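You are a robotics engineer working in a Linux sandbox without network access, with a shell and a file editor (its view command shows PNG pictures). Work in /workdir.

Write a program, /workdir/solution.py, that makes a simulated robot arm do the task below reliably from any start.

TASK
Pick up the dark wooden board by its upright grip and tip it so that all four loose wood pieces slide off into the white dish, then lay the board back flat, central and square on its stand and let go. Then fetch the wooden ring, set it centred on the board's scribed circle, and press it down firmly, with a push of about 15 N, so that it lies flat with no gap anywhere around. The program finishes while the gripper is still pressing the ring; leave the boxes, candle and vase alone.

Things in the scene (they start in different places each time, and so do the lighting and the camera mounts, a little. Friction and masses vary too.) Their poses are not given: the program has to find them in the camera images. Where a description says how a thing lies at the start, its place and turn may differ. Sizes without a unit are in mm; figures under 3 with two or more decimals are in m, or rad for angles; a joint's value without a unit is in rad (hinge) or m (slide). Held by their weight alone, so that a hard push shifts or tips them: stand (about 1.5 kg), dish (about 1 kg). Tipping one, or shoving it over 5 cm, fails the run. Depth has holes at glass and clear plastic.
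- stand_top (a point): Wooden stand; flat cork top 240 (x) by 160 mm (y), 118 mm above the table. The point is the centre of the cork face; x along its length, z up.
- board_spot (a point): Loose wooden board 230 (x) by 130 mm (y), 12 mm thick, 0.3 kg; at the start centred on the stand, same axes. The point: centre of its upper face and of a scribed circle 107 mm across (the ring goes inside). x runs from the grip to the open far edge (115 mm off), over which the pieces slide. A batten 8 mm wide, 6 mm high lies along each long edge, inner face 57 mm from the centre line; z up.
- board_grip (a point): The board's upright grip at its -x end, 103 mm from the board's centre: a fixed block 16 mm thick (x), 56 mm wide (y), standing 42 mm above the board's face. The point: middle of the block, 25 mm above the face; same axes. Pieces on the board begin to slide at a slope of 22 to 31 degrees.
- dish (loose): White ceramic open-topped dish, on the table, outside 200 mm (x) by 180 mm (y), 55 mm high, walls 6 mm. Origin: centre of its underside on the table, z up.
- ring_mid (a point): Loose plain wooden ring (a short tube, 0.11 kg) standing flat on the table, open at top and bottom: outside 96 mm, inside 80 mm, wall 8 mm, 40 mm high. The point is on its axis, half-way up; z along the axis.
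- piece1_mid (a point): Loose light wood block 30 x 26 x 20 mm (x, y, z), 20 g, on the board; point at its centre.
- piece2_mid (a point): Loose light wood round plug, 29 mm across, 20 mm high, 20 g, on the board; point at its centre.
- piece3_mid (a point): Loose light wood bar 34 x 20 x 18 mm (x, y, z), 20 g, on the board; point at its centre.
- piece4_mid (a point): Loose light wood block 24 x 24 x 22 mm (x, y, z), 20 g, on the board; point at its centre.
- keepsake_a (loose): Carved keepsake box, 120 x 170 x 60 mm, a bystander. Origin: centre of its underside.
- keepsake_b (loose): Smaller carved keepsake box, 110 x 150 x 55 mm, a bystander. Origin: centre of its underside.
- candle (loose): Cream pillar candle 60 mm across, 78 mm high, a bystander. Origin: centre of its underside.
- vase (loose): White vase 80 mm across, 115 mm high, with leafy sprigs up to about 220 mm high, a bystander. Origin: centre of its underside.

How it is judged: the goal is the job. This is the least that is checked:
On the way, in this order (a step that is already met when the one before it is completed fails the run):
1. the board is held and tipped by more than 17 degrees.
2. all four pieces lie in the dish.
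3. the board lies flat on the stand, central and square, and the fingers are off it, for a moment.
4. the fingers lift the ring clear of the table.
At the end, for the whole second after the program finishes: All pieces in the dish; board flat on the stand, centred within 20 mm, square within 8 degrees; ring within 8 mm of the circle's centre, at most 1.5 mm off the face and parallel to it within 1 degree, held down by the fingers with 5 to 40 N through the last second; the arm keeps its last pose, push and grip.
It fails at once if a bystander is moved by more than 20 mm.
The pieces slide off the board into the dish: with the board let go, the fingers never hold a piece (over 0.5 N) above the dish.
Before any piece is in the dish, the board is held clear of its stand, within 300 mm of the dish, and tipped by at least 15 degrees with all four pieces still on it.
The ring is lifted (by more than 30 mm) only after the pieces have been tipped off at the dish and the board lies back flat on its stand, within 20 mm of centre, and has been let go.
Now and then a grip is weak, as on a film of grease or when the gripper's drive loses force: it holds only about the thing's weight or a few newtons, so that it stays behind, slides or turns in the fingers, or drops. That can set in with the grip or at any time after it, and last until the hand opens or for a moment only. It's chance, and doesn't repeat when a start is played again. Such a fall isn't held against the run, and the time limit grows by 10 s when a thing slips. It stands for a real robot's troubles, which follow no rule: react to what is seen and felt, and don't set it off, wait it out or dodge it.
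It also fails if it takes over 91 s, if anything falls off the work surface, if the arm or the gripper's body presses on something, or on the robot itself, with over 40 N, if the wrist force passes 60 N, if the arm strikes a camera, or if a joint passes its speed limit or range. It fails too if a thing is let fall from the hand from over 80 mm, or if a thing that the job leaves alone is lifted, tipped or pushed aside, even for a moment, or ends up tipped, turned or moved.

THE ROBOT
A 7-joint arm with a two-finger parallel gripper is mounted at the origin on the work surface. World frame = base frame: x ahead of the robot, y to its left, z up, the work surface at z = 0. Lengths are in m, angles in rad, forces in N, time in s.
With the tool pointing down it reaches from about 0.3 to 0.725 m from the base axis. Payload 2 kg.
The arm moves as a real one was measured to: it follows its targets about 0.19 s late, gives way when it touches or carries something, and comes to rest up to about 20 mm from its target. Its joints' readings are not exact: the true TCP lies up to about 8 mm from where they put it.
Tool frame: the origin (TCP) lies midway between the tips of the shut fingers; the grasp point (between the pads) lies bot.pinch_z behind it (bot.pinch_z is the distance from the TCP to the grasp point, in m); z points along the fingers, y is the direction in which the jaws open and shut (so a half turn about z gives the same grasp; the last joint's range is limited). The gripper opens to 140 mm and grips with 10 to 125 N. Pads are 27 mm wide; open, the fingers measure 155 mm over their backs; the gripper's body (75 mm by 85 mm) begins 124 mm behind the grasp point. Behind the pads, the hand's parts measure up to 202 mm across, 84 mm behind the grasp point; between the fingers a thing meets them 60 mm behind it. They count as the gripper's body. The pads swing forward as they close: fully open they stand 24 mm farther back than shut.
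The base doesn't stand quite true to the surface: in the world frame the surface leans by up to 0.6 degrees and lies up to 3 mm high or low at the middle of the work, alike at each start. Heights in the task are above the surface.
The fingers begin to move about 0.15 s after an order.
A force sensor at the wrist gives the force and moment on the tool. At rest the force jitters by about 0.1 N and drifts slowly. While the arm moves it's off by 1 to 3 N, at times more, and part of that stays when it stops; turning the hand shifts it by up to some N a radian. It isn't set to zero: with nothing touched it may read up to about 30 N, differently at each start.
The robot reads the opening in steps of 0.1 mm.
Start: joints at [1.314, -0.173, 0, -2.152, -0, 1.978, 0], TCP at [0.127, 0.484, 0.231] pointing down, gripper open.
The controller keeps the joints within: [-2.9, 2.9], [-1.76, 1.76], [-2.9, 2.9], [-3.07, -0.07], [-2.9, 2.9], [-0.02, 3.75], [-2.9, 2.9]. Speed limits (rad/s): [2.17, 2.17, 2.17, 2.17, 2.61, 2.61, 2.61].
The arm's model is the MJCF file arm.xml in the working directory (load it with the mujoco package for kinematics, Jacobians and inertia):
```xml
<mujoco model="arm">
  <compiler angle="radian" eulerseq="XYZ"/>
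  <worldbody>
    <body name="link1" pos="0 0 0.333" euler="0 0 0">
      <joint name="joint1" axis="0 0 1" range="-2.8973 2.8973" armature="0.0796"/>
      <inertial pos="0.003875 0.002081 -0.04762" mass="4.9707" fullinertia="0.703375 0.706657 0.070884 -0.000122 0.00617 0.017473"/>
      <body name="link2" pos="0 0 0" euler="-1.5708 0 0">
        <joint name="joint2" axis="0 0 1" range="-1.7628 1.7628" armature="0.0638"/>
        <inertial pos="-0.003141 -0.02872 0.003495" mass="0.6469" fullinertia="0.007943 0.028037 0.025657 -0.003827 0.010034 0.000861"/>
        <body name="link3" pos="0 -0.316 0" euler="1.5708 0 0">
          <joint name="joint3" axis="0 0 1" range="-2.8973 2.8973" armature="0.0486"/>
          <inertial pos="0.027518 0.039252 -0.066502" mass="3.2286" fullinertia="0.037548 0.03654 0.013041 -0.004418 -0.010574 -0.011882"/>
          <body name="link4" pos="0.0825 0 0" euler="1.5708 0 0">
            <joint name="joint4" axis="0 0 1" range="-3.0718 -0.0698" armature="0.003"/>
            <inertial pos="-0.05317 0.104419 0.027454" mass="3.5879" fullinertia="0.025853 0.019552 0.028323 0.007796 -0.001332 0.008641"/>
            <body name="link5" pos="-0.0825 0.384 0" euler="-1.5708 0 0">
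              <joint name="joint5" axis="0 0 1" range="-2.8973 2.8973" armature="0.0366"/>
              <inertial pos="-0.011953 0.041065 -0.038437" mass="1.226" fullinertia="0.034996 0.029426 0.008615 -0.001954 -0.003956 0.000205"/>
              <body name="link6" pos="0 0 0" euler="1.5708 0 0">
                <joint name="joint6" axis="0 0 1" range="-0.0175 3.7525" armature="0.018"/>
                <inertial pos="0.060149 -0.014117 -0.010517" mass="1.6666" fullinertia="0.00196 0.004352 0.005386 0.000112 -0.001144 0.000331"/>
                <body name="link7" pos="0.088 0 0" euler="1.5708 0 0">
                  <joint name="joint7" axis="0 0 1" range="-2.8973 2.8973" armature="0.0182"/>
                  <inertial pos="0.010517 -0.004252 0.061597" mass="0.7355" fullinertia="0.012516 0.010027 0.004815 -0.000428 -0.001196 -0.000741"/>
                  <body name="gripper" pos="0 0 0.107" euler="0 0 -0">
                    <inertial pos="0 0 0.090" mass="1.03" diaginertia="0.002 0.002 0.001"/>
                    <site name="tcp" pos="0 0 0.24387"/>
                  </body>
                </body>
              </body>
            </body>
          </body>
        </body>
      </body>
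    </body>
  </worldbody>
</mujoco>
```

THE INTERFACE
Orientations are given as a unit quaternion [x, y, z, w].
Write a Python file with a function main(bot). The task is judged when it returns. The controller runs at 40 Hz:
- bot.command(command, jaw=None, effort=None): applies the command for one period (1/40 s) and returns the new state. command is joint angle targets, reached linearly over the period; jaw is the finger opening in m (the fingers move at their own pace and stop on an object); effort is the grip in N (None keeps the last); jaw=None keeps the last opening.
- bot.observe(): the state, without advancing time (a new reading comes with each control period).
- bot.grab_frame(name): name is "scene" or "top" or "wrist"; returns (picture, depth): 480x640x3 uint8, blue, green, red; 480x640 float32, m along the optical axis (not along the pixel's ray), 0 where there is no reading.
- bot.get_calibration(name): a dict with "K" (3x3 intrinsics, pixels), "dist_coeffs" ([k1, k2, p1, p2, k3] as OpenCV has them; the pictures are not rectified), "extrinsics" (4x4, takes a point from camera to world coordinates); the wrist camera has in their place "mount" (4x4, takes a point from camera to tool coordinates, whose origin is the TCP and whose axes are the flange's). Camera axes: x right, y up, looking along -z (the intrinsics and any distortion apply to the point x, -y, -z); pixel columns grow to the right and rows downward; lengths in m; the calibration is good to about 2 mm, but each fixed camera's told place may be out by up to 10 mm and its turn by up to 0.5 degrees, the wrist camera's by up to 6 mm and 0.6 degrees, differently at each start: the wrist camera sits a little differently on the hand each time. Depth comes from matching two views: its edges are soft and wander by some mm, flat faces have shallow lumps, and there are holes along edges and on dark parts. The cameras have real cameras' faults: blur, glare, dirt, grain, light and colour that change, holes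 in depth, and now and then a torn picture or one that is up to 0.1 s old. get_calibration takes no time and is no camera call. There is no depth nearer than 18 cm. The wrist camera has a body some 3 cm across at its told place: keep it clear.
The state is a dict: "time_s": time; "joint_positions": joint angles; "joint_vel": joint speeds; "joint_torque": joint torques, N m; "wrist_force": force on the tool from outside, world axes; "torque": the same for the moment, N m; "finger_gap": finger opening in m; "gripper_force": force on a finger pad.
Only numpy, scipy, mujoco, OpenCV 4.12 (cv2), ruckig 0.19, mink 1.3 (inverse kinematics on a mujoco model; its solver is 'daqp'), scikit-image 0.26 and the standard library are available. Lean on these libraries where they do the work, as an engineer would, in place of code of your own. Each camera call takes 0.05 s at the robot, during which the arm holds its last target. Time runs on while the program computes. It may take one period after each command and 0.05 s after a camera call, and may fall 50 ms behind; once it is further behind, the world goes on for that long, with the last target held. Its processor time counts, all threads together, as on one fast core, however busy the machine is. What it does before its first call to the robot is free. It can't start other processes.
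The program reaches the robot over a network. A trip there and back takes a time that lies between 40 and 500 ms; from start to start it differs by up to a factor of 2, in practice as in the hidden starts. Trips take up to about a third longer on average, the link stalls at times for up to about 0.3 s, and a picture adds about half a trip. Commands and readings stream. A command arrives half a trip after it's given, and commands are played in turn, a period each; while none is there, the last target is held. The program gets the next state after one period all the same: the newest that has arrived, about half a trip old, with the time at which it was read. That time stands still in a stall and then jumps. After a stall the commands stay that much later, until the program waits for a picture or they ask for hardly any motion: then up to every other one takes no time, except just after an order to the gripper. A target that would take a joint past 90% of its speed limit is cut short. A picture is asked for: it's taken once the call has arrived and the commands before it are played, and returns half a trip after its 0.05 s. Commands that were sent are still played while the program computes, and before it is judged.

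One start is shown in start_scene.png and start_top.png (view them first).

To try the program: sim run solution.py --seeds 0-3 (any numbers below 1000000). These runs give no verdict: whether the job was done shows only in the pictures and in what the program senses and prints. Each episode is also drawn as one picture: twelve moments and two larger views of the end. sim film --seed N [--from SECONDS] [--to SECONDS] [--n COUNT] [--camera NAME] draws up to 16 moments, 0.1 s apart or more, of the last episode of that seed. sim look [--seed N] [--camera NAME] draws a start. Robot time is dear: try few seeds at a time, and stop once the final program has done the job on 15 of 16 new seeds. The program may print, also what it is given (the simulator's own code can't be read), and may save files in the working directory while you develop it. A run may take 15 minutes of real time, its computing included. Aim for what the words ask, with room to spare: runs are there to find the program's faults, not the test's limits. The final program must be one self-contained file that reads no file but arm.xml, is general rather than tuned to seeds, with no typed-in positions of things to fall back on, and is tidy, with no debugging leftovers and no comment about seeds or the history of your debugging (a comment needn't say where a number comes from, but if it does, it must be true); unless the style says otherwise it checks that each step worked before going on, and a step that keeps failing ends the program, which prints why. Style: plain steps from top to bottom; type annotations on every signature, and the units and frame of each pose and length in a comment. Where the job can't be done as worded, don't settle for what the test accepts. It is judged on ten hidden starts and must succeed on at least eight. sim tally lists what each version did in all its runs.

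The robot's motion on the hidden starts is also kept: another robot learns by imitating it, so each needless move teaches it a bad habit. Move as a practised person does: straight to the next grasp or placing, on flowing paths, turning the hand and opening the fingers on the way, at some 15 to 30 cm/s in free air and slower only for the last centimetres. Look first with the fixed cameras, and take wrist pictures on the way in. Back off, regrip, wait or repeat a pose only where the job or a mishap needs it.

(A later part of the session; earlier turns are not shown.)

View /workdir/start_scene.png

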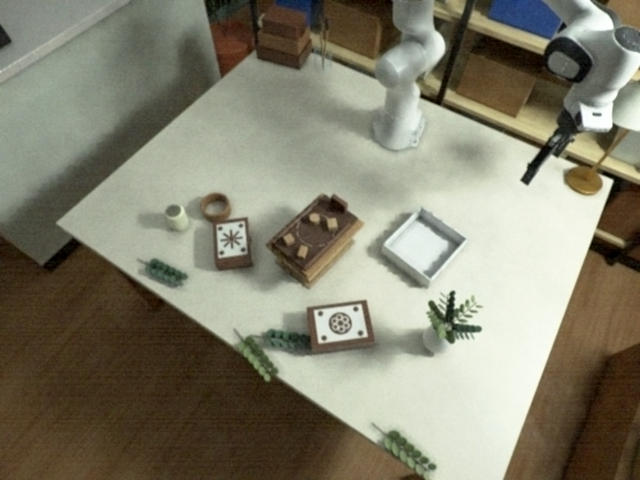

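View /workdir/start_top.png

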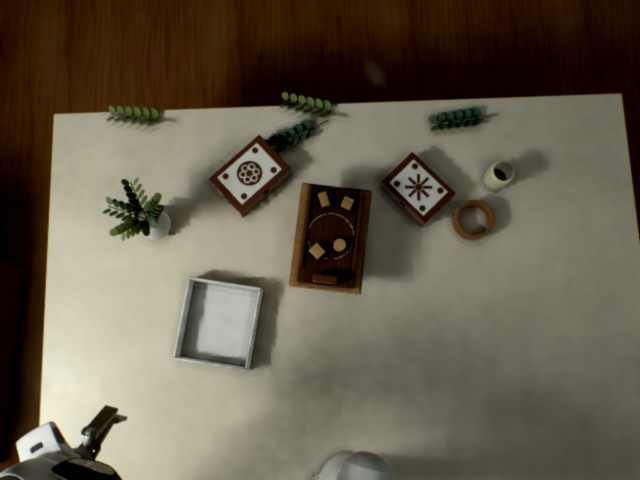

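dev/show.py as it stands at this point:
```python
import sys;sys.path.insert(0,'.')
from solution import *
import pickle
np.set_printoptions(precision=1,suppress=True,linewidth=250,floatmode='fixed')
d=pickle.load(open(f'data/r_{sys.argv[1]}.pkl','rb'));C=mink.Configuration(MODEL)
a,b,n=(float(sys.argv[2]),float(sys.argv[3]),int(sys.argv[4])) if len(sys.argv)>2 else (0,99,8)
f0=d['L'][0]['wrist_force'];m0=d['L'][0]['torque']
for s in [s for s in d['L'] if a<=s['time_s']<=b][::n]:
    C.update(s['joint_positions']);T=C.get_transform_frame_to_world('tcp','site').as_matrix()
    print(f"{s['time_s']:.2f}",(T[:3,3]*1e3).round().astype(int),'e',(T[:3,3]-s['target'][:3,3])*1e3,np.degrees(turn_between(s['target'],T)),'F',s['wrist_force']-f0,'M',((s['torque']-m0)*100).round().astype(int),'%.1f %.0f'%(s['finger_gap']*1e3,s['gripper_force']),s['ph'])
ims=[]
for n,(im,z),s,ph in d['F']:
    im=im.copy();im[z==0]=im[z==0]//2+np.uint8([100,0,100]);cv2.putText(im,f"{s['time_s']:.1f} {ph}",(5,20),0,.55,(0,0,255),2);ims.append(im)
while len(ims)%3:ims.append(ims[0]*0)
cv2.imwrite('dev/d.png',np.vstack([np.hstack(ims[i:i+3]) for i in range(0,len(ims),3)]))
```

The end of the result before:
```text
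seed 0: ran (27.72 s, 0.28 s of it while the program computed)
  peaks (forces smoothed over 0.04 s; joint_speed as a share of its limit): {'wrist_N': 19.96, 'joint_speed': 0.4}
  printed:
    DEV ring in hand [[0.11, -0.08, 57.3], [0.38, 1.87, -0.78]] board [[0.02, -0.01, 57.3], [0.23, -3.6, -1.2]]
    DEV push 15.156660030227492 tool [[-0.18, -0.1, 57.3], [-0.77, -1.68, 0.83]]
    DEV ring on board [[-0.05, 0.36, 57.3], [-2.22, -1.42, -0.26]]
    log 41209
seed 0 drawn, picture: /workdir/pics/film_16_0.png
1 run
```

```bash
cd /workdir; python dev/show.py 41209 0 99 6
```

View /workdir/pics/film_16_0.png

View /workdir/dev/d.png

```text
0.44 [127 483 229] e [ 0.0  0.0 -0.0] [-0.0  0.0 -0.0] F [0.0 0.0 0.0] M [0 0 0] 140.0 0 reach_for_board/move
0.61 [127 483 229] e [-1.1  1.4 -0.0] [-0.0  0.0  0.0] F [0.3 0.1 0.1] M [ 0  1 -1] 140.0 0 reach_for_board/move
0.72 [127 483 229] e [-7.2  8.7 -0.2] [-0.0  0.0  0.0] F [0.2 0.1 0.0] M [0 2 0] 140.0 0 reach_for_board/move
0.90 [128 483 229] e [-19.5  24.3  -0.8] [-0.0  0.0  0.0] F [-0.4  0.2 -0.1] M [5 7 0] 98.9 0 reach_for_board/move
1.04 [133 479 228] e [-34.6  45.0  -2.6] [-0.2  0.1  0.1] F [-0.5  1.1  0.1] M [11  9  0] 63.5 0 reach_for_board/move
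1.20 [147 466 227] e [-46.6  63.5  -4.1] [-0.4  0.1  0.1] F [ 0.0  1.7 -0.6] M [12 10  1] 40.0 0 reach_for_board/move
1.36 [171 441 228] e [-51.3  73.8  -3.7] [-0.3  0.2  0.0] F [-0.5  2.4 -1.0] M [11  9  0] 40.0 0 reach_for_board/move
1.48 [192 416 229] e [-58.0  83.4  -2.6] [-0.4  0.2  0.0] F [-0.1  0.9  0.1] M [7 7 0] 40.0 0 reach_for_board/move
1.66 [229 370 232] e [-50.4  72.0  -0.0] [-0.3  0.3 -0.1] F [0.7 0.1 0.7] M [ 2  0 -1] 40.0 0 reach_for_board/move
1.79 [254 337 233] e [-53.8  73.7   1.3] [-0.1  0.3 -0.1] F [-0.8  0.5 -0.4] M [-2  0  1] 40.0 0 reach_for_board/move
1.96 [284 297 233] e [-52.0  68.5   2.1] [ 0.1  0.2 -0.1] F [ 1.0 -0.8 -0.1] M [-2  2  0] 40.0 0 reach_for_board/move
2.10 [310 263 232] e [-55.0  69.4   2.9] [ 0.1  0.2 -0.1] F [-0.1  0.2  0.8] M [-3  2  1] 40.0 0 reach_for_board/move
2.24 [335 229 232] e [-58.1  70.0   4.6] [ 0.1  0.2 -0.1] F [ 0.3 -0.5  0.2] M [-4  6 -1] 40.0 0 reach_for_board/move
2.39 [362 193 231] e [-56.9  66.8   7.1] [ 0.3 -0.1 -0.1] F [-0.3 -0.5 -0.5] M [-5  5  0] 40.0 0 reach_for_board/move
2.52 [387 162 229] e [-53.1  60.4  10.2] [ 0.3 -0.3 -0.1] F [-1.0 -0.3  0.0] M [-5  6  0] 40.0 0 reach_for_board/move
2.66 [410 132 226] e [-42.5  46.2  13.3] [ 0.3 -0.4 -0.1] F [ 0.5 -0.2  0.1] M [-9  3  1] 40.0 0 reach_for_board/move
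2.84 [437  99 220] e [-20.5  19.0  13.2] [ 0.2 -0.4 -0.2] F [ 0.6 -0.9  0.3] M [-13   0  -1] 40.0 0 reach_for_board/move
3.00 [452  82 213] e [-5.9  2.8  7.9] [ 0.1 -0.2 -0.2] F [ 0.3 -1.7  0.4] M [-14  -2   0] 40.0 0 reach_for_board/move
3.14 [458  77 206] e [-0.2 -2.4  0.8] [ 0.1  0.1 -0.2] F [ 0.7 -0.6 -0.3] M [-12  -1  -1] 40.0 0 reach_for_board/view_board/look/hold
3.58 [458  78 202] e [ 0.1 -1.2 -2.7] [ 0.0  0.3 -0.0] F [ 0.1  0.1 -0.0] M [-3  4  0] 40.0 0 take_board/move
3.75 [458  78 202] e [ 0.5 -0.5  0.9] [0.1 0.4 0.0] F [ 0.1  0.1 -0.2] M [-4  4 -1] 40.0 0 take_board/move
3.91 [458  78 202] e [ 1.5  0.8 12.2] [0.4 0.6 0.2] F [ 0.2  0.1 -0.1] M [-4  5  0] 40.0 0 take_board/move
4.05 [459  79 201] e [ 3.0  2.1 25.4] [0.6 0.5 0.2] F [0.4 0.1 0.8] M [-3  4  1] 40.0 0 take_board/move
4.18 [459  79 193] e [ 2.7  3.0 32.9] [0.7 0.2 0.1] F [ 0.4 -0.6  0.4] M [-1  6  0] 40.0 0 take_board/move
4.35 [457  79 178] e [ 0.7  2.7 30.7] [ 0.6  0.0 -0.0] F [ 0.1 -0.4 -0.3] M [-3  9  1] 40.0 0 take_board/move
4.51 [455  78 163] e [-0.6  2.2 19.7] [ 0.4 -0.1 -0.1] F [ 0.4  0.1 -0.3] M [-3  8  0] 40.0 0 take_board/move
4.62 [455  78 152] e [-1.2  1.8  9.2] [ 0.4 -0.0 -0.1] F [ 0.5 -0.3 -0.5] M [-2  9  0] 40.0 0 take_board/arrive/hold
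4.81 [454  77 143] e [-1.7  1.5  0.5] [ 0.3  0.2 -0.1] F [ 0.1 -0.2 -0.7] M [-3  5  0] 40.0 0 take_board/arrive/hold
4.94 [455  77 143] e [-1.4  1.5  0.3] [ 0.3  0.1 -0.1] F [0.3 0.1 0.1] M [-1  8  1] 40.0 0 take_board/grip/hold
5.08 [455  77 143] e [-1.2  1.3  0.3] [ 0.2  0.1 -0.1] F [ 0.2 -0.1 -0.2] M [-2  7 -1] 40.0 0 take_board/grip/hold
5.25 [455  77 143] e [-0.6  1.2  0.8] [ 0.2 -0.0 -0.1] F [-0.4 -1.9 -0.3] M [-27  55  -6] 13.1 77 take_board/grip/hold
5.41 [456  77 144] e [-0.3  1.3 -0.2] [ 0.2 -0.0 -0.1] F [ 0.1 -0.0  1.3] M [-3 33  1] 12.4 99 pour/move
5.56 [456  77 144] e [-0.2  1.3 -8.0] [ 0.2 -0.1 -0.1] F [-0.7 -0.0 -0.3] M [ 2 65 -2] 12.4 99 pour/move
5.69 [456  77 144] e [ -0.1   1.2 -26.6] [ 0.2 -0.1 -0.1] F [ 0.1  0.0 -4.0] M [ 7 35  0] 12.4 98 pour/move
5.85 [455  77 149] e [  7.1   7.8 -33.2] [0.1 0.3 2.8] F [ 0.3 -0.1 -5.4] M [12 46  0] 12.4 98 pour/move
6.00 [456  77 167] e [ 19.7  18.6 -17.9] [-0.0  0.5  7.5] F [ 1.1  0.6 -4.3] M [11 39 -1] 12.4 98 pour/move
6.15 [454  74 185] e [29.7 27.2 -0.9] [-0.1 -0.1  9.7] F [ 0.8  1.2 -2.1] M [30 25  3] 12.4 98 pour/move
6.30 [442  64 189] e [30.4 27.6  2.9] [-0.1 -0.1 10.0] F [-0.1 -0.6 -3.4] M [18 40  1] 12.4 98 pour/move
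6.46 [428  50 188] e [28.5 25.1  1.8] [-0.2  0.2  9.7] F [ 0.8 -0.4 -4.5] M [16 41  1] 12.4 98 pour/move
6.59 [416  39 187] e [29.4 25.5  1.2] [-0.2  0.2 10.3] F [ 0.8 -0.6 -4.7] M [18 37 -1] 12.4 98 pour/move
6.76 [403  27 187] e [27.8 23.9  1.5] [-0.3  0.2  9.9] F [ 1.3 -0.6 -3.7] M [22 36  0] 12.4 98 pour/move
6.91 [390  15 187] e [27.7 23.6  2.1] [-0.5  0.1  9.9] F [ 1.0 -0.0 -3.3] M [24 36  0] 12.4 98 pour/move
7.05 [378   5 187] e [28.2 23.8  2.8] [-0.7 -0.1 10.2] F [ 1.9 -1.1 -3.4] M [25 33  0] 12.4 98 pour/move
7.20 [366  -7 186] e [27.8 23.6  3.6] [-1.1 -0.3 10.3] F [ 1.7 -0.8 -3.8] M [26 30  1] 12.4 98 pour/move
7.31 [357 -15 186] e [30.8 26.9  5.2] [-1.7 -0.7 11.5] F [ 2.4 -0.7 -3.8] M [25 30  1] 12.4 98 pour/move
7.49 [342 -28 185] e [26.6 24.4  8.1] [-2.8 -1.3 10.1] F [ 2.2 -0.8 -3.1] M [24 27  0] 12.4 98 pour/move
7.64 [330 -39 183] e [15.9 18.1 16.2] [-6.3 -2.9  6.4] F [ 2.2 -1.6 -3.9] M [18 24 -1] 12.4 98 pour/move
7.81 [317 -50 179] e [ 1.6 11.1 20.2] [-9.2 -4.0  1.6] F [ 1.9 -1.1 -3.7] M [-8 36 -6] 12.4 98 pour/move
7.94 [312 -53 174] e [-5.5 14.4 12.0] [-10.3  -5.1   0.3] F [ 1.7 -1.3 -2.7] M [-16  23   0] 12.4 98 pour/move
8.10 [311 -57 164] e [-9.4 18.5 -7.8] [-10.0  -5.2   0.1] F [ 2.4 -1.4 -3.5] M [-47  13  -4] 12.4 98 pour/move
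8.25 [311 -63 162] e [-12.3  20.6 -22.4] [-9.8 -4.6  0.1] F [ 2.4 -1.9 -4.9] M [-78   0  -3] 12.4 98 pour/move
8.38 [314 -71 169] e [-12.6  21.0 -27.9] [-10.4  -4.5   0.2] F [ 2.2 -2.5 -4.3] M [-104  -13   -5] 12.4 98 pour/move
8.54 [319 -81 184] e [-10.1  17.4 -24.7] [-9.4 -4.0  0.3] F [ 2.7 -1.6 -4.0] M [-129  -26   -8] 12.4 98 pour/move
8.69 [323 -90 197] e [ -7.8  13.0 -18.8] [-7.6 -3.2  0.4] F [ 2.4 -2.0 -3.3] M [-151  -34   -9] 12.4 99 pour/move
8.85 [327 -99 208] e [ -4.2   5.6 -10.2] [-4.7 -2.0  0.4] F [ 2.1 -1.8 -3.3] M [-175  -40  -10] 12.4 99 pour/move
9.01 [ 331 -106  214] e [-0.2 -1.4 -4.6] [-2.2 -1.0  0.4] F [ 2.8 -2.4 -2.3] M [-191  -47   -8] 12.4 99 pour/move
9.13 [ 333 -109  215] e [ 2.1 -4.2 -3.5] [-1.3 -0.5  0.5] F [ 2.8 -2.4 -2.8] M [-199  -50  -10] 12.4 99 pour/hold
9.30 [ 334 -109  215] e [ 3.3 -4.6 -3.7] [-0.9 -0.2  0.5] F [ 2.7 -1.8 -3.0] M [-195  -52  -11] 12.4 99 pour/hold
9.44 [ 334 -109  216] e [ 3.1 -3.8 -3.2] [-0.8 -0.2  0.5] F [ 2.4 -1.5 -2.6] M [-196  -50  -10] 12.4 99 pour/hold
9.93 [ 333 -105  218] e [ 2.0 -0.1 -1.2] [-0.0  0.0  0.5] F [ 2.4 -1.8 -2.9] M [-199  -50  -10] 12.4 99 lay_board/move
10.08 [ 333 -105  218] e [ 2.3 -1.0  0.0] [1.2 0.5 0.5] F [ 2.6 -1.8 -2.9] M [-200  -51  -10] 12.4 99 lay_board/move
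10.18 [ 333 -105  218] e [ 3.1 -4.3  3.5] [5.0 2.0 0.4] F [ 2.7 -1.9 -2.8] M [-198  -50  -10] 12.4 99 lay_board/move
10.38 [ 333 -105  214] e [  3.5 -11.9   5.8] [10.1  4.3 -0.9] F [ 2.6 -2.8 -3.4] M [-198  -47   -8] 12.4 99 lay_board/move
10.53 [ 335 -105  208] e [  2.6 -22.2   6.7] [13.2  6.3 -2.8] F [ 3.0 -3.5 -3.1] M [-186  -41   -6] 12.4 99 lay_board/move
10.66 [336 -99 205] e [ -2.4 -31.0  10.4] [14.9  7.8 -5.6] F [ 3.3 -3.6 -2.6] M [-150  -33   -6] 12.4 99 lay_board/move
10.82 [339 -87 202] e [-10.3 -36.2  11.6] [12.0  7.3 -8.5] F [ 2.4 -3.7 -2.9] M [-116  -27   -6] 12.4 99 lay_board/move
10.97 [341 -67 199] e [-21.5 -34.8  10.9] [  7.9   5.6 -10.9] F [ 2.3 -1.8 -2.3] M [-49  -5  -3] 12.4 99 lay_board/move
11.13 [345 -46 194] e [-32.1 -32.5   6.9] [  4.0   3.3 -12.3] F [ 1.3 -1.2 -2.7] M [-12  15  -2] 12.4 99 lay_board/move
11.25 [351 -31 190] e [-41.5 -35.6   3.2] [  1.9   1.9 -14.3] F [ 1.2 -0.1 -2.9] M [ 3 27 -4] 12.4 99 lay_board/move
11.41 [365 -11 188] e [-44.3 -34.2   1.1] [  0.6   0.6 -14.5] F [ 2.1 -1.6 -4.3] M [12 24  0] 12.4 99 lay_board/move
11.57 [380   8 188] e [-45.2 -33.1   1.2] [  0.6   0.3 -13.9] F [ 1.3 -0.5 -3.0] M [10 32 -1] 12.4 99 lay_board/move
11.71 [393  21 188] e [-47.1 -37.1   2.9] [  0.7   0.4 -14.7] F [ 1.0 -0.9 -2.6] M [ 8 28 -2] 12.4 99 lay_board/move
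11.88 [412  40 188] e [-43.4 -35.3   7.4] [  0.8   0.6 -13.4] F [ 0.5 -1.3 -3.8] M [ 6 29 -2] 12.4 99 lay_board/move
12.03 [427  56 187] e [-29.0 -20.1  29.1] [ 0.5  0.5 -7.8] F [ 0.8 -0.8 -3.4] M [ 6 30 -1] 12.4 99 lay_board/move
12.16 [441  71 183] e [-15.0  -5.2  38.5] [ 0.3  0.4 -2.5] F [ 1.0  0.9 -1.9] M [19 32  9] 12.4 99 lay_board/move
12.33 [448  77 160] e [-7.6  1.2 18.5] [ 0.2  0.4 -1.1] F [ 0.9  0.8 -2.8] M [10 26  3] 12.4 99 lay_board/move
12.45 [447  75 144] e [-9.2 -0.7  2.3] [-0.0  1.0 -1.2] F [-3.2  0.4 -0.3] M [20 14  8] 12.4 99 lay_board/arrive/hold
12.62 [450  75 144] e [-5.9 -0.8  2.5] [ 0.0  0.5 -1.1] F [-0.2  0.3 -1.3] M [16 11  5] 12.4 99 lay_board/arrive/hold
12.78 [450  75 144] e [-6.1 -0.8  2.0] [ 0.0  0.4 -1.1] F [-1.6  0.3  4.9] M [16 47  5] 12.4 99 lay_board/arrive/hold
12.93 [450  75 144] e [-6.1 -0.8  2.0] [ 0.0  0.4 -1.1] F [-1.2  0.3  3.0] M [15 33  4] 12.4 99 lay_board/arrive/hold
13.07 [450  75 144] e [-6.1 -0.8  2.0] [ 0.0  0.4 -1.1] F [-1.0  0.2  2.9] M [15 34  4] 12.4 99 lay_board/arrive/hold
13.21 [450  75 144] e [-6.1 -0.8  2.0] [ 0.0  0.4 -1.1] F [-1.0  0.2  3.1] M [14 34  4] 12.4 99 lay_board/arrive/hold
13.38 [450  75 144] e [-6.1 -0.8  2.0] [ 0.0  0.4 -1.1] F [-0.9  0.3  3.0] M [14 34  4] 12.4 99 lay_board/arrive/hold
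13.53 [450  75 144] e [-6.1 -0.8  2.0] [ 0.0  0.5 -1.1] F [-0.9  0.1  3.2] M [15 34  4] 12.4 99 lay_board/release/hold
13.68 [450  75 144] e [-6.1 -0.8  2.0] [ 0.0  0.4 -1.1] F [-1.0  0.3  3.1] M [15 34  5] 12.4 99 lay_board/release/hold
14.11 [449  75 142] e [-7.2 -1.4  0.6] [-0.0  0.6 -1.2] F [0.2 0.3 0.1] M [-1  5  0] 40.0 0 take_ring/move
14.27 [449  75 142] e [-7.2 -1.4 -1.1] [-0.0  0.6 -1.2] F [0.1 0.1 0.2] M [1 6 1] 40.0 0 take_ring/move
14.43 [449  75 142] e [ -7.2  -1.4 -10.7] [-0.0  0.6 -1.2] F [0.2 0.2 0.0] M [1 5 0] 40.0 0 take_ring/move
14.58 [449  75 142] e [ -7.0  -1.4 -31.1] [-0.0  0.6 -1.2] F [ 0.1  0.3 -0.9] M [-1  9  0] 40.0 0 take_ring/move
14.71 [451  75 147] e [ -4.9  -1.2 -58.0] [-0.0  0.6 -1.0] F [ 0.1  0.0 -1.0] M [-1  6  0] 40.0 0 take_ring/move
14.85 [454  75 164] e [  8.8 -25.8 -65.2] [-0.1  0.5 -1.8] F [-0.1  0.2 -1.8] M [0 3 0] 40.0 0 take_ring/move
15.02 [456  75 198] e [ 28.8 -66.4 -35.1] [-0.2  0.2 -3.2] F [-0.3 -0.9 -2.2] M [0 2 0] 40.0 0 take_ring/move
15.17 [453  88 233] e [ 43.2 -93.7  -1.1] [-0.2 -0.5 -4.3] F [ 0.8 -1.9  2.7] M [-38 -11  -2] 40.0 0 take_ring/move
15.32 [434 136 243] e [ 41.7 -86.8  12.2] [-0.1 -0.8 -4.0] F [-1.1  0.4 -0.1] M [1 7 0] 49.9 0 take_ring/move
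15.48 [411 184 240] e [ 35.5 -76.9  23.8] [-0.2 -0.6 -3.5] F [-0.5  0.5  0.7] M [6 9 0] 89.5 0 take_ring/move
15.62 [393 222 237] e [ 22.8 -51.7  60.9] [-0.1 -0.5 -2.1] F [1.1 0.2 1.0] M [0 8 1] 124.9 0 take_ring/move
15.78 [377 263 225] e [  6.8 -10.6  89.5] [ 0.3 -0.8 -0.1] F [0.0 1.8 2.5] M [12 15  1] 128.0 0 take_ring/move
15.93 [371 282 190] e [ 0.1  8.4 85.1] [ 0.5 -0.9  0.8] F [-0.7  2.4  0.1] M [26 20  2] 128.0 0 take_ring/move
16.06 [370 279 147] e [-0.3  5.4 60.2] [ 0.2 -0.5  0.5] F [ 0.7 -0.5 -0.5] M [-5  4  0] 128.0 0 take_ring/move
16.22 [369 275 106] e [-1.0  1.7 28.2] [-0.1 -0.0  0.1] F [-0.1 -0.6 -1.5] M [-5  3  0] 128.0 0 take_ring/move
16.36 [369 275  86] e [-1.1  1.3  9.1] [-0.1  0.1  0.1] F [ 0.1 -0.5 -1.1] M [-2  3  1] 128.0 0 take_ring/move
16.53 [370 275  77] e [-0.6  1.7 -0.2] [-0.2  0.1  0.1] F [-0.5  0.3 -0.4] M [0 4 1] 128.0 0 take_ring/look/hold
17.02 [371 276  77] e [0.1 2.2 0.8] [-0.1  0.0  0.1] F [-0.3  0.3 -0.1] M [1 4 0] 128.0 0 take_ring/move
17.12 [371 276  77] e [-0.0  2.5  8.3] [0.0 0.3 0.1] F [-0.3  0.1  0.0] M [ 0  3 -1] 128.0 0 take_ring/move
17.32 [371 276  77] e [ 0.6  2.8 22.2] [0.2 0.4 0.0] F [-0.2  0.2  0.3] M [2 3 0] 128.0 0 take_ring/move
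17.47 [372 275  73] e [ 1.3  2.5 33.2] [0.4 0.2 0.0] F [-0.1  0.0  0.5] M [0 5 0] 128.0 0 take_ring/move
17.57 [372 274  64] e [ 1.3  1.5 39.7] [0.5 0.1 0.2] F [-0.7  0.8 -0.1] M [0 6 0] 128.0 0 take_ring/move
17.76 [371 271  45] e [ 0.4 -1.0 30.3] [ 0.4 -0.1  0.3] F [-0.9  0.0 -0.3] M [-2  9 -1] 128.0 0 take_ring/move
17.91 [371 270  28] e [ 0.1 -2.2 16.9] [ 0.2 -0.1  0.4] F [-0.3  0.7 -0.5] M [-1  7  1] 128.0 0 take_ring/move
18.07 [371 270  15] e [-0.1 -2.8  3.5] [0.1 0.1 0.4] F [-0.3  0.7 -0.5] M [ 1  7 -1] 128.0 0 take_ring/arrive/hold
18.23 [371 269  11] e [-0.5 -3.3 -0.7] [-0.0  0.2  0.3] F [-0.5 -0.2 -0.5] M [0 7 0] 128.0 0 take_ring/arrive/hold
18.38 [371 269  11] e [-0.3 -3.1 -0.7] [0.0 0.2 0.3] F [-0.4  0.1  0.1] M [1 6 1] 128.0 0 take_ring/arrive/hold
18.50 [371 270  11] e [-0.3 -2.9 -0.7] [0.0 0.1 0.2] F [-0.4 -0.2  0.0] M [0 7 0] 128.0 0 take_ring/arrive/hold
18.64 [371 270  11] e [-0.5 -2.3 -0.6] [0.0 0.1 0.2] F [-0.6  0.2  0.0] M [ 2  7 -1] 128.0 0 take_ring/grip/hold
18.80 [370 271  11] e [-0.8 -1.7 -0.6] [0.0 0.1 0.1] F [-0.4  0.3 -0.2] M [1 7 0] 128.0 0 take_ring/grip/hold
18.97 [370 271  11] e [-1.0 -1.0 -0.5] [0.0 0.0 0.0] F [-0.3  0.3 -0.4] M [4 5 1] 122.0 0 take_ring/grip/hold
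19.10 [371 272  13] e [-0.0 -0.3  1.3] [ 0.1 -0.1  0.0] F [0.9 0.5 1.8] M [ 14 -27   1] 94.0 65 bring_ring/move
19.27 [372 273  14] e [0.9 0.2 0.6] [ 0.2 -0.3  0.0] F [-0.6  0.2 -0.8] M [ 2  9 -1] 94.0 65 bring_ring/move
19.43 [372 272  13] e [ 0.6 -0.0 -9.5] [ 0.1 -0.2  0.0] F [-0.5  0.2 -1.2] M [-1 11  1] 94.0 65 bring_ring/move
19.57 [372 272  13] e [  0.5   0.0 -30.2] [ 0.1 -0.2  0.0] F [-0.4 -0.0 -0.9] M [-1 10  1] 94.0 65 bring_ring/move
19.70 [371 272  15] e [ -0.5  -0.7 -60.2] [-0.1  0.0  0.0] F [-0.6 -0.2 -2.3] M [-1 11  0] 94.0 65 bring_ring/move
19.88 [373 273  31] e [  1.5   0.7 -85.3] [-0.4  0.3  0.0] F [-1.1 -0.5 -2.9] M [5 5 0] 94.0 65 bring_ring/move
20.02 [375 274  58] e [   3.8    1.8 -103.5] [-0.6  0.4 -0.0] F [-0.4  0.4 -3.0] M [7 2 0] 94.0 65 bring_ring/move
20.15 [376 274  93] e [  -5.2   14.4 -105.3] [-0.7  0.4 -0.1] F [ 0.0 -0.8 -1.2] M [7 2 1] 94.0 65 bring_ring/move
20.28 [376 274 136] e [-32.4  48.2 -72.5] [-0.6  0.2 -0.1] F [-0.1 -0.3 -0.5] M [ 6  4 -1] 94.0 65 bring_ring/move
20.46 [375 271 192] e [-60.4  80.6 -18.9] [-0.3 -0.3 -0.0] F [-3.8  3.8  0.9] M [47 50  2] 94.0 65 bring_ring/move
20.61 [397 243 220] e [-66.4  88.1   8.0] [ 0.1 -1.2  0.1] F [-0.6  1.3  1.0] M [17 24  2] 94.0 65 bring_ring/move
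20.77 [429 195 221] e [-62.7  76.1  10.6] [-0.1 -1.0 -0.2] F [-1.3 -0.4 -1.4] M [-7  6 -1] 94.0 65 bring_ring/move
20.91 [453 158 217] e [-64.1  71.4  12.4] [-0.3 -0.6 -0.3] F [-0.2 -0.7 -2.0] M [-1  9  0] 94.0 65 bring_ring/move
21.06 [478 123 215] e [-58.1  61.3  20.7] [-0.4 -0.3 -0.3] F [-0.5 -0.5 -0.9] M [3 8 0] 94.0 65 bring_ring/move
21.23 [507  86 211] e [-39.3  37.1  31.5] [-0.3 -0.3 -0.3] F [ 1.3 -0.8 -0.0] M [-1  5  0] 94.0 65 bring_ring/move
21.37 [529  59 203] e [-19.3  12.8  33.3] [-0.3 -0.4 -0.3] F [-0.1 -0.7  0.1] M [-11   0   0] 94.0 65 bring_ring/move
21.52 [545  41 186] e [-3.6 -5.1 19.5] [-0.3 -0.2 -0.4] F [-0.3 -0.6 -0.6] M [-15  -3   0] 94.0 65 bring_ring/move
21.67 [550  38 171] e [ 1.0 -8.3  3.8] [-0.3  0.2 -0.3] F [ 0.1  0.3 -2.0] M [-5  1 -2] 94.0 65 bring_ring/look/hold
22.15 [550  42 164] e [ 1.6 -4.5 -3.1] [-0.3  0.4  0.1] F [-0.6  0.2 -0.9] M [1 6 1] 94.0 65 press_ring/move
22.15 [550  42 164] e [ 1.7 -3.9 -1.4] [-0.3  0.4  0.0] F [-0.6  0.2 -0.9] M [1 6 1] 94.0 65 press_ring/move
22.48 [550  42 164] e [ 2.3 -1.4  6.1] [-0.2  0.4  0.0] F [-0.2  0.2 -0.7] M [ 2  5 -1] 94.0 65 press_ring/move
22.59 [550  42 164] e [ 2.8  0.5 16.0] [-0.2  0.5 -0.0] F [-0.5  0.2 -0.6] M [2 7 1] 94.0 65 press_ring/move
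22.75 [551  42 164] e [ 3.8  0.9 21.5] [-0.2  0.3 -0.0] F [-0.3  0.3 -0.2] M [2 5 0] 94.0 65 press_ring/move
22.91 [551  42 158] e [ 3.5  0.9 16.4] [-0.1 -0.0  0.0] F [-0.5  0.6  0.1] M [2 7 0] 94.0 65 press_ring/arrive/hold
23.07 [548  41 149] e [ 0.7 -0.2  7.7] [-0.1 -0.1 -0.1] F [-1.1  0.1 -0.5] M [ 1 10  0] 94.0 65 press_ring/arrive/hold
23.21 [547  40 145] e [-0.9 -1.1  3.8] [-0.1 -0.1 -0.2] F [-0.7  0.4 -1.2] M [ 1 11  1] 94.0 65 press_ring/arrive/hold
23.37 [547  39 145] e [-0.7 -1.6  3.6] [-0.1 -0.1 -0.2] F [-0.3  0.4 -0.5] M [1 9 0] 94.0 65 press_ring/arrive/hold
23.52 [547  39 145] e [-0.6 -2.0  3.6] [-0.1 -0.1 -0.3] F [-0.4  0.4 -0.8] M [ 2 10  0] 94.0 65 press_ring/arrive/hold
23.65 [547  39 145] e [-0.6 -2.4  3.6] [-0.1 -0.1 -0.3] F [-0.5  0.0 -0.9] M [1 9 1] 94.0 65 press_ring/arrive/hold
23.81 [547  39 145] e [-0.6 -2.4  3.6] [-0.1 -0.1 -0.3] F [-0.4  0.2 -0.8] M [2 9 1] 94.0 65 press_ring/arrive/hold
23.94 [547  39 145] e [-0.6 -2.0  3.6] [-0.1 -0.1 -0.2] F [-0.1  0.2 -0.7] M [2 9 1] 94.0 65 press_ring
24.06 [547  39 145] e [-0.6 -1.6  3.5] [-0.1 -0.1 -0.2] F [-0.5  0.2 -1.0] M [1 8 1] 94.0 65 press_ring
24.06 [547  39 145] e [-0.6 -1.6  3.5] [-0.1 -0.1 -0.2] F [-0.5  0.2 -1.0] M [1 8 1] 94.0 65 press_ring
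24.41 [546  40 141] e [-1.5 -0.6 -0.4] [-0.2  0.1 -0.1] F [-0.6  0.5  1.3] M [14 -4  1] 94.0 65 press_ring
24.50 [546  40 141] e [-1.3 -0.6 -0.4] [-0.2  0.1 -0.1] F [-1.2 -0.1  3.0] M [-2 18  0] 94.0 65 press_ring
24.71 [546  40 141] e [-1.5 -0.6 -0.6] [-0.2  0.1 -0.1] F [-1.4  0.0  8.0] M [1 8 0] 94.0 65 press_ring
24.86 [546  40 141] e [-1.6 -0.6 -0.7] [-0.2  0.1 -0.1] F [-1.2  0.1 11.7] M [ 2  7 -1] 94.0 65 press_ring
25.02 [546  40 141] e [-1.7 -0.6 -0.8] [-0.2  0.1 -0.1] F [-1.2  0.3 14.7] M [4 6 1] 94.0 66 press_ring
25.15 [546  40 141] e [-1.7 -0.6 -0.8] [-0.2  0.1 -0.1] F [-1.1  0.1 14.6] M [5 8 0] 94.0 66 press_ring
25.29 [546  40 141] e [-1.7 -0.6 -0.8] [-0.2  0.1 -0.1] F [-1.0  0.1 15.5] M [4 5 0] 94.0 66 press_ring
25.48 [546  40 141] e [-1.7 -0.6 -0.8] [-0.2  0.1 -0.1] F [-1.0  0.2 15.4] M [5 4 1] 94.0 66 press_ring
25.62 [546  40 141] e [-1.7 -0.6 -0.8] [-0.2  0.1 -0.1] F [-1.0  0.1 15.4] M [ 5  5 -1] 94.0 66 press_ring
25.77 [546  40 141] e [-1.7 -0.6 -0.8] [-0.2  0.1 -0.1] F [-1.0  0.1 15.5] M [5 4 0] 94.0 66 press_ring
```

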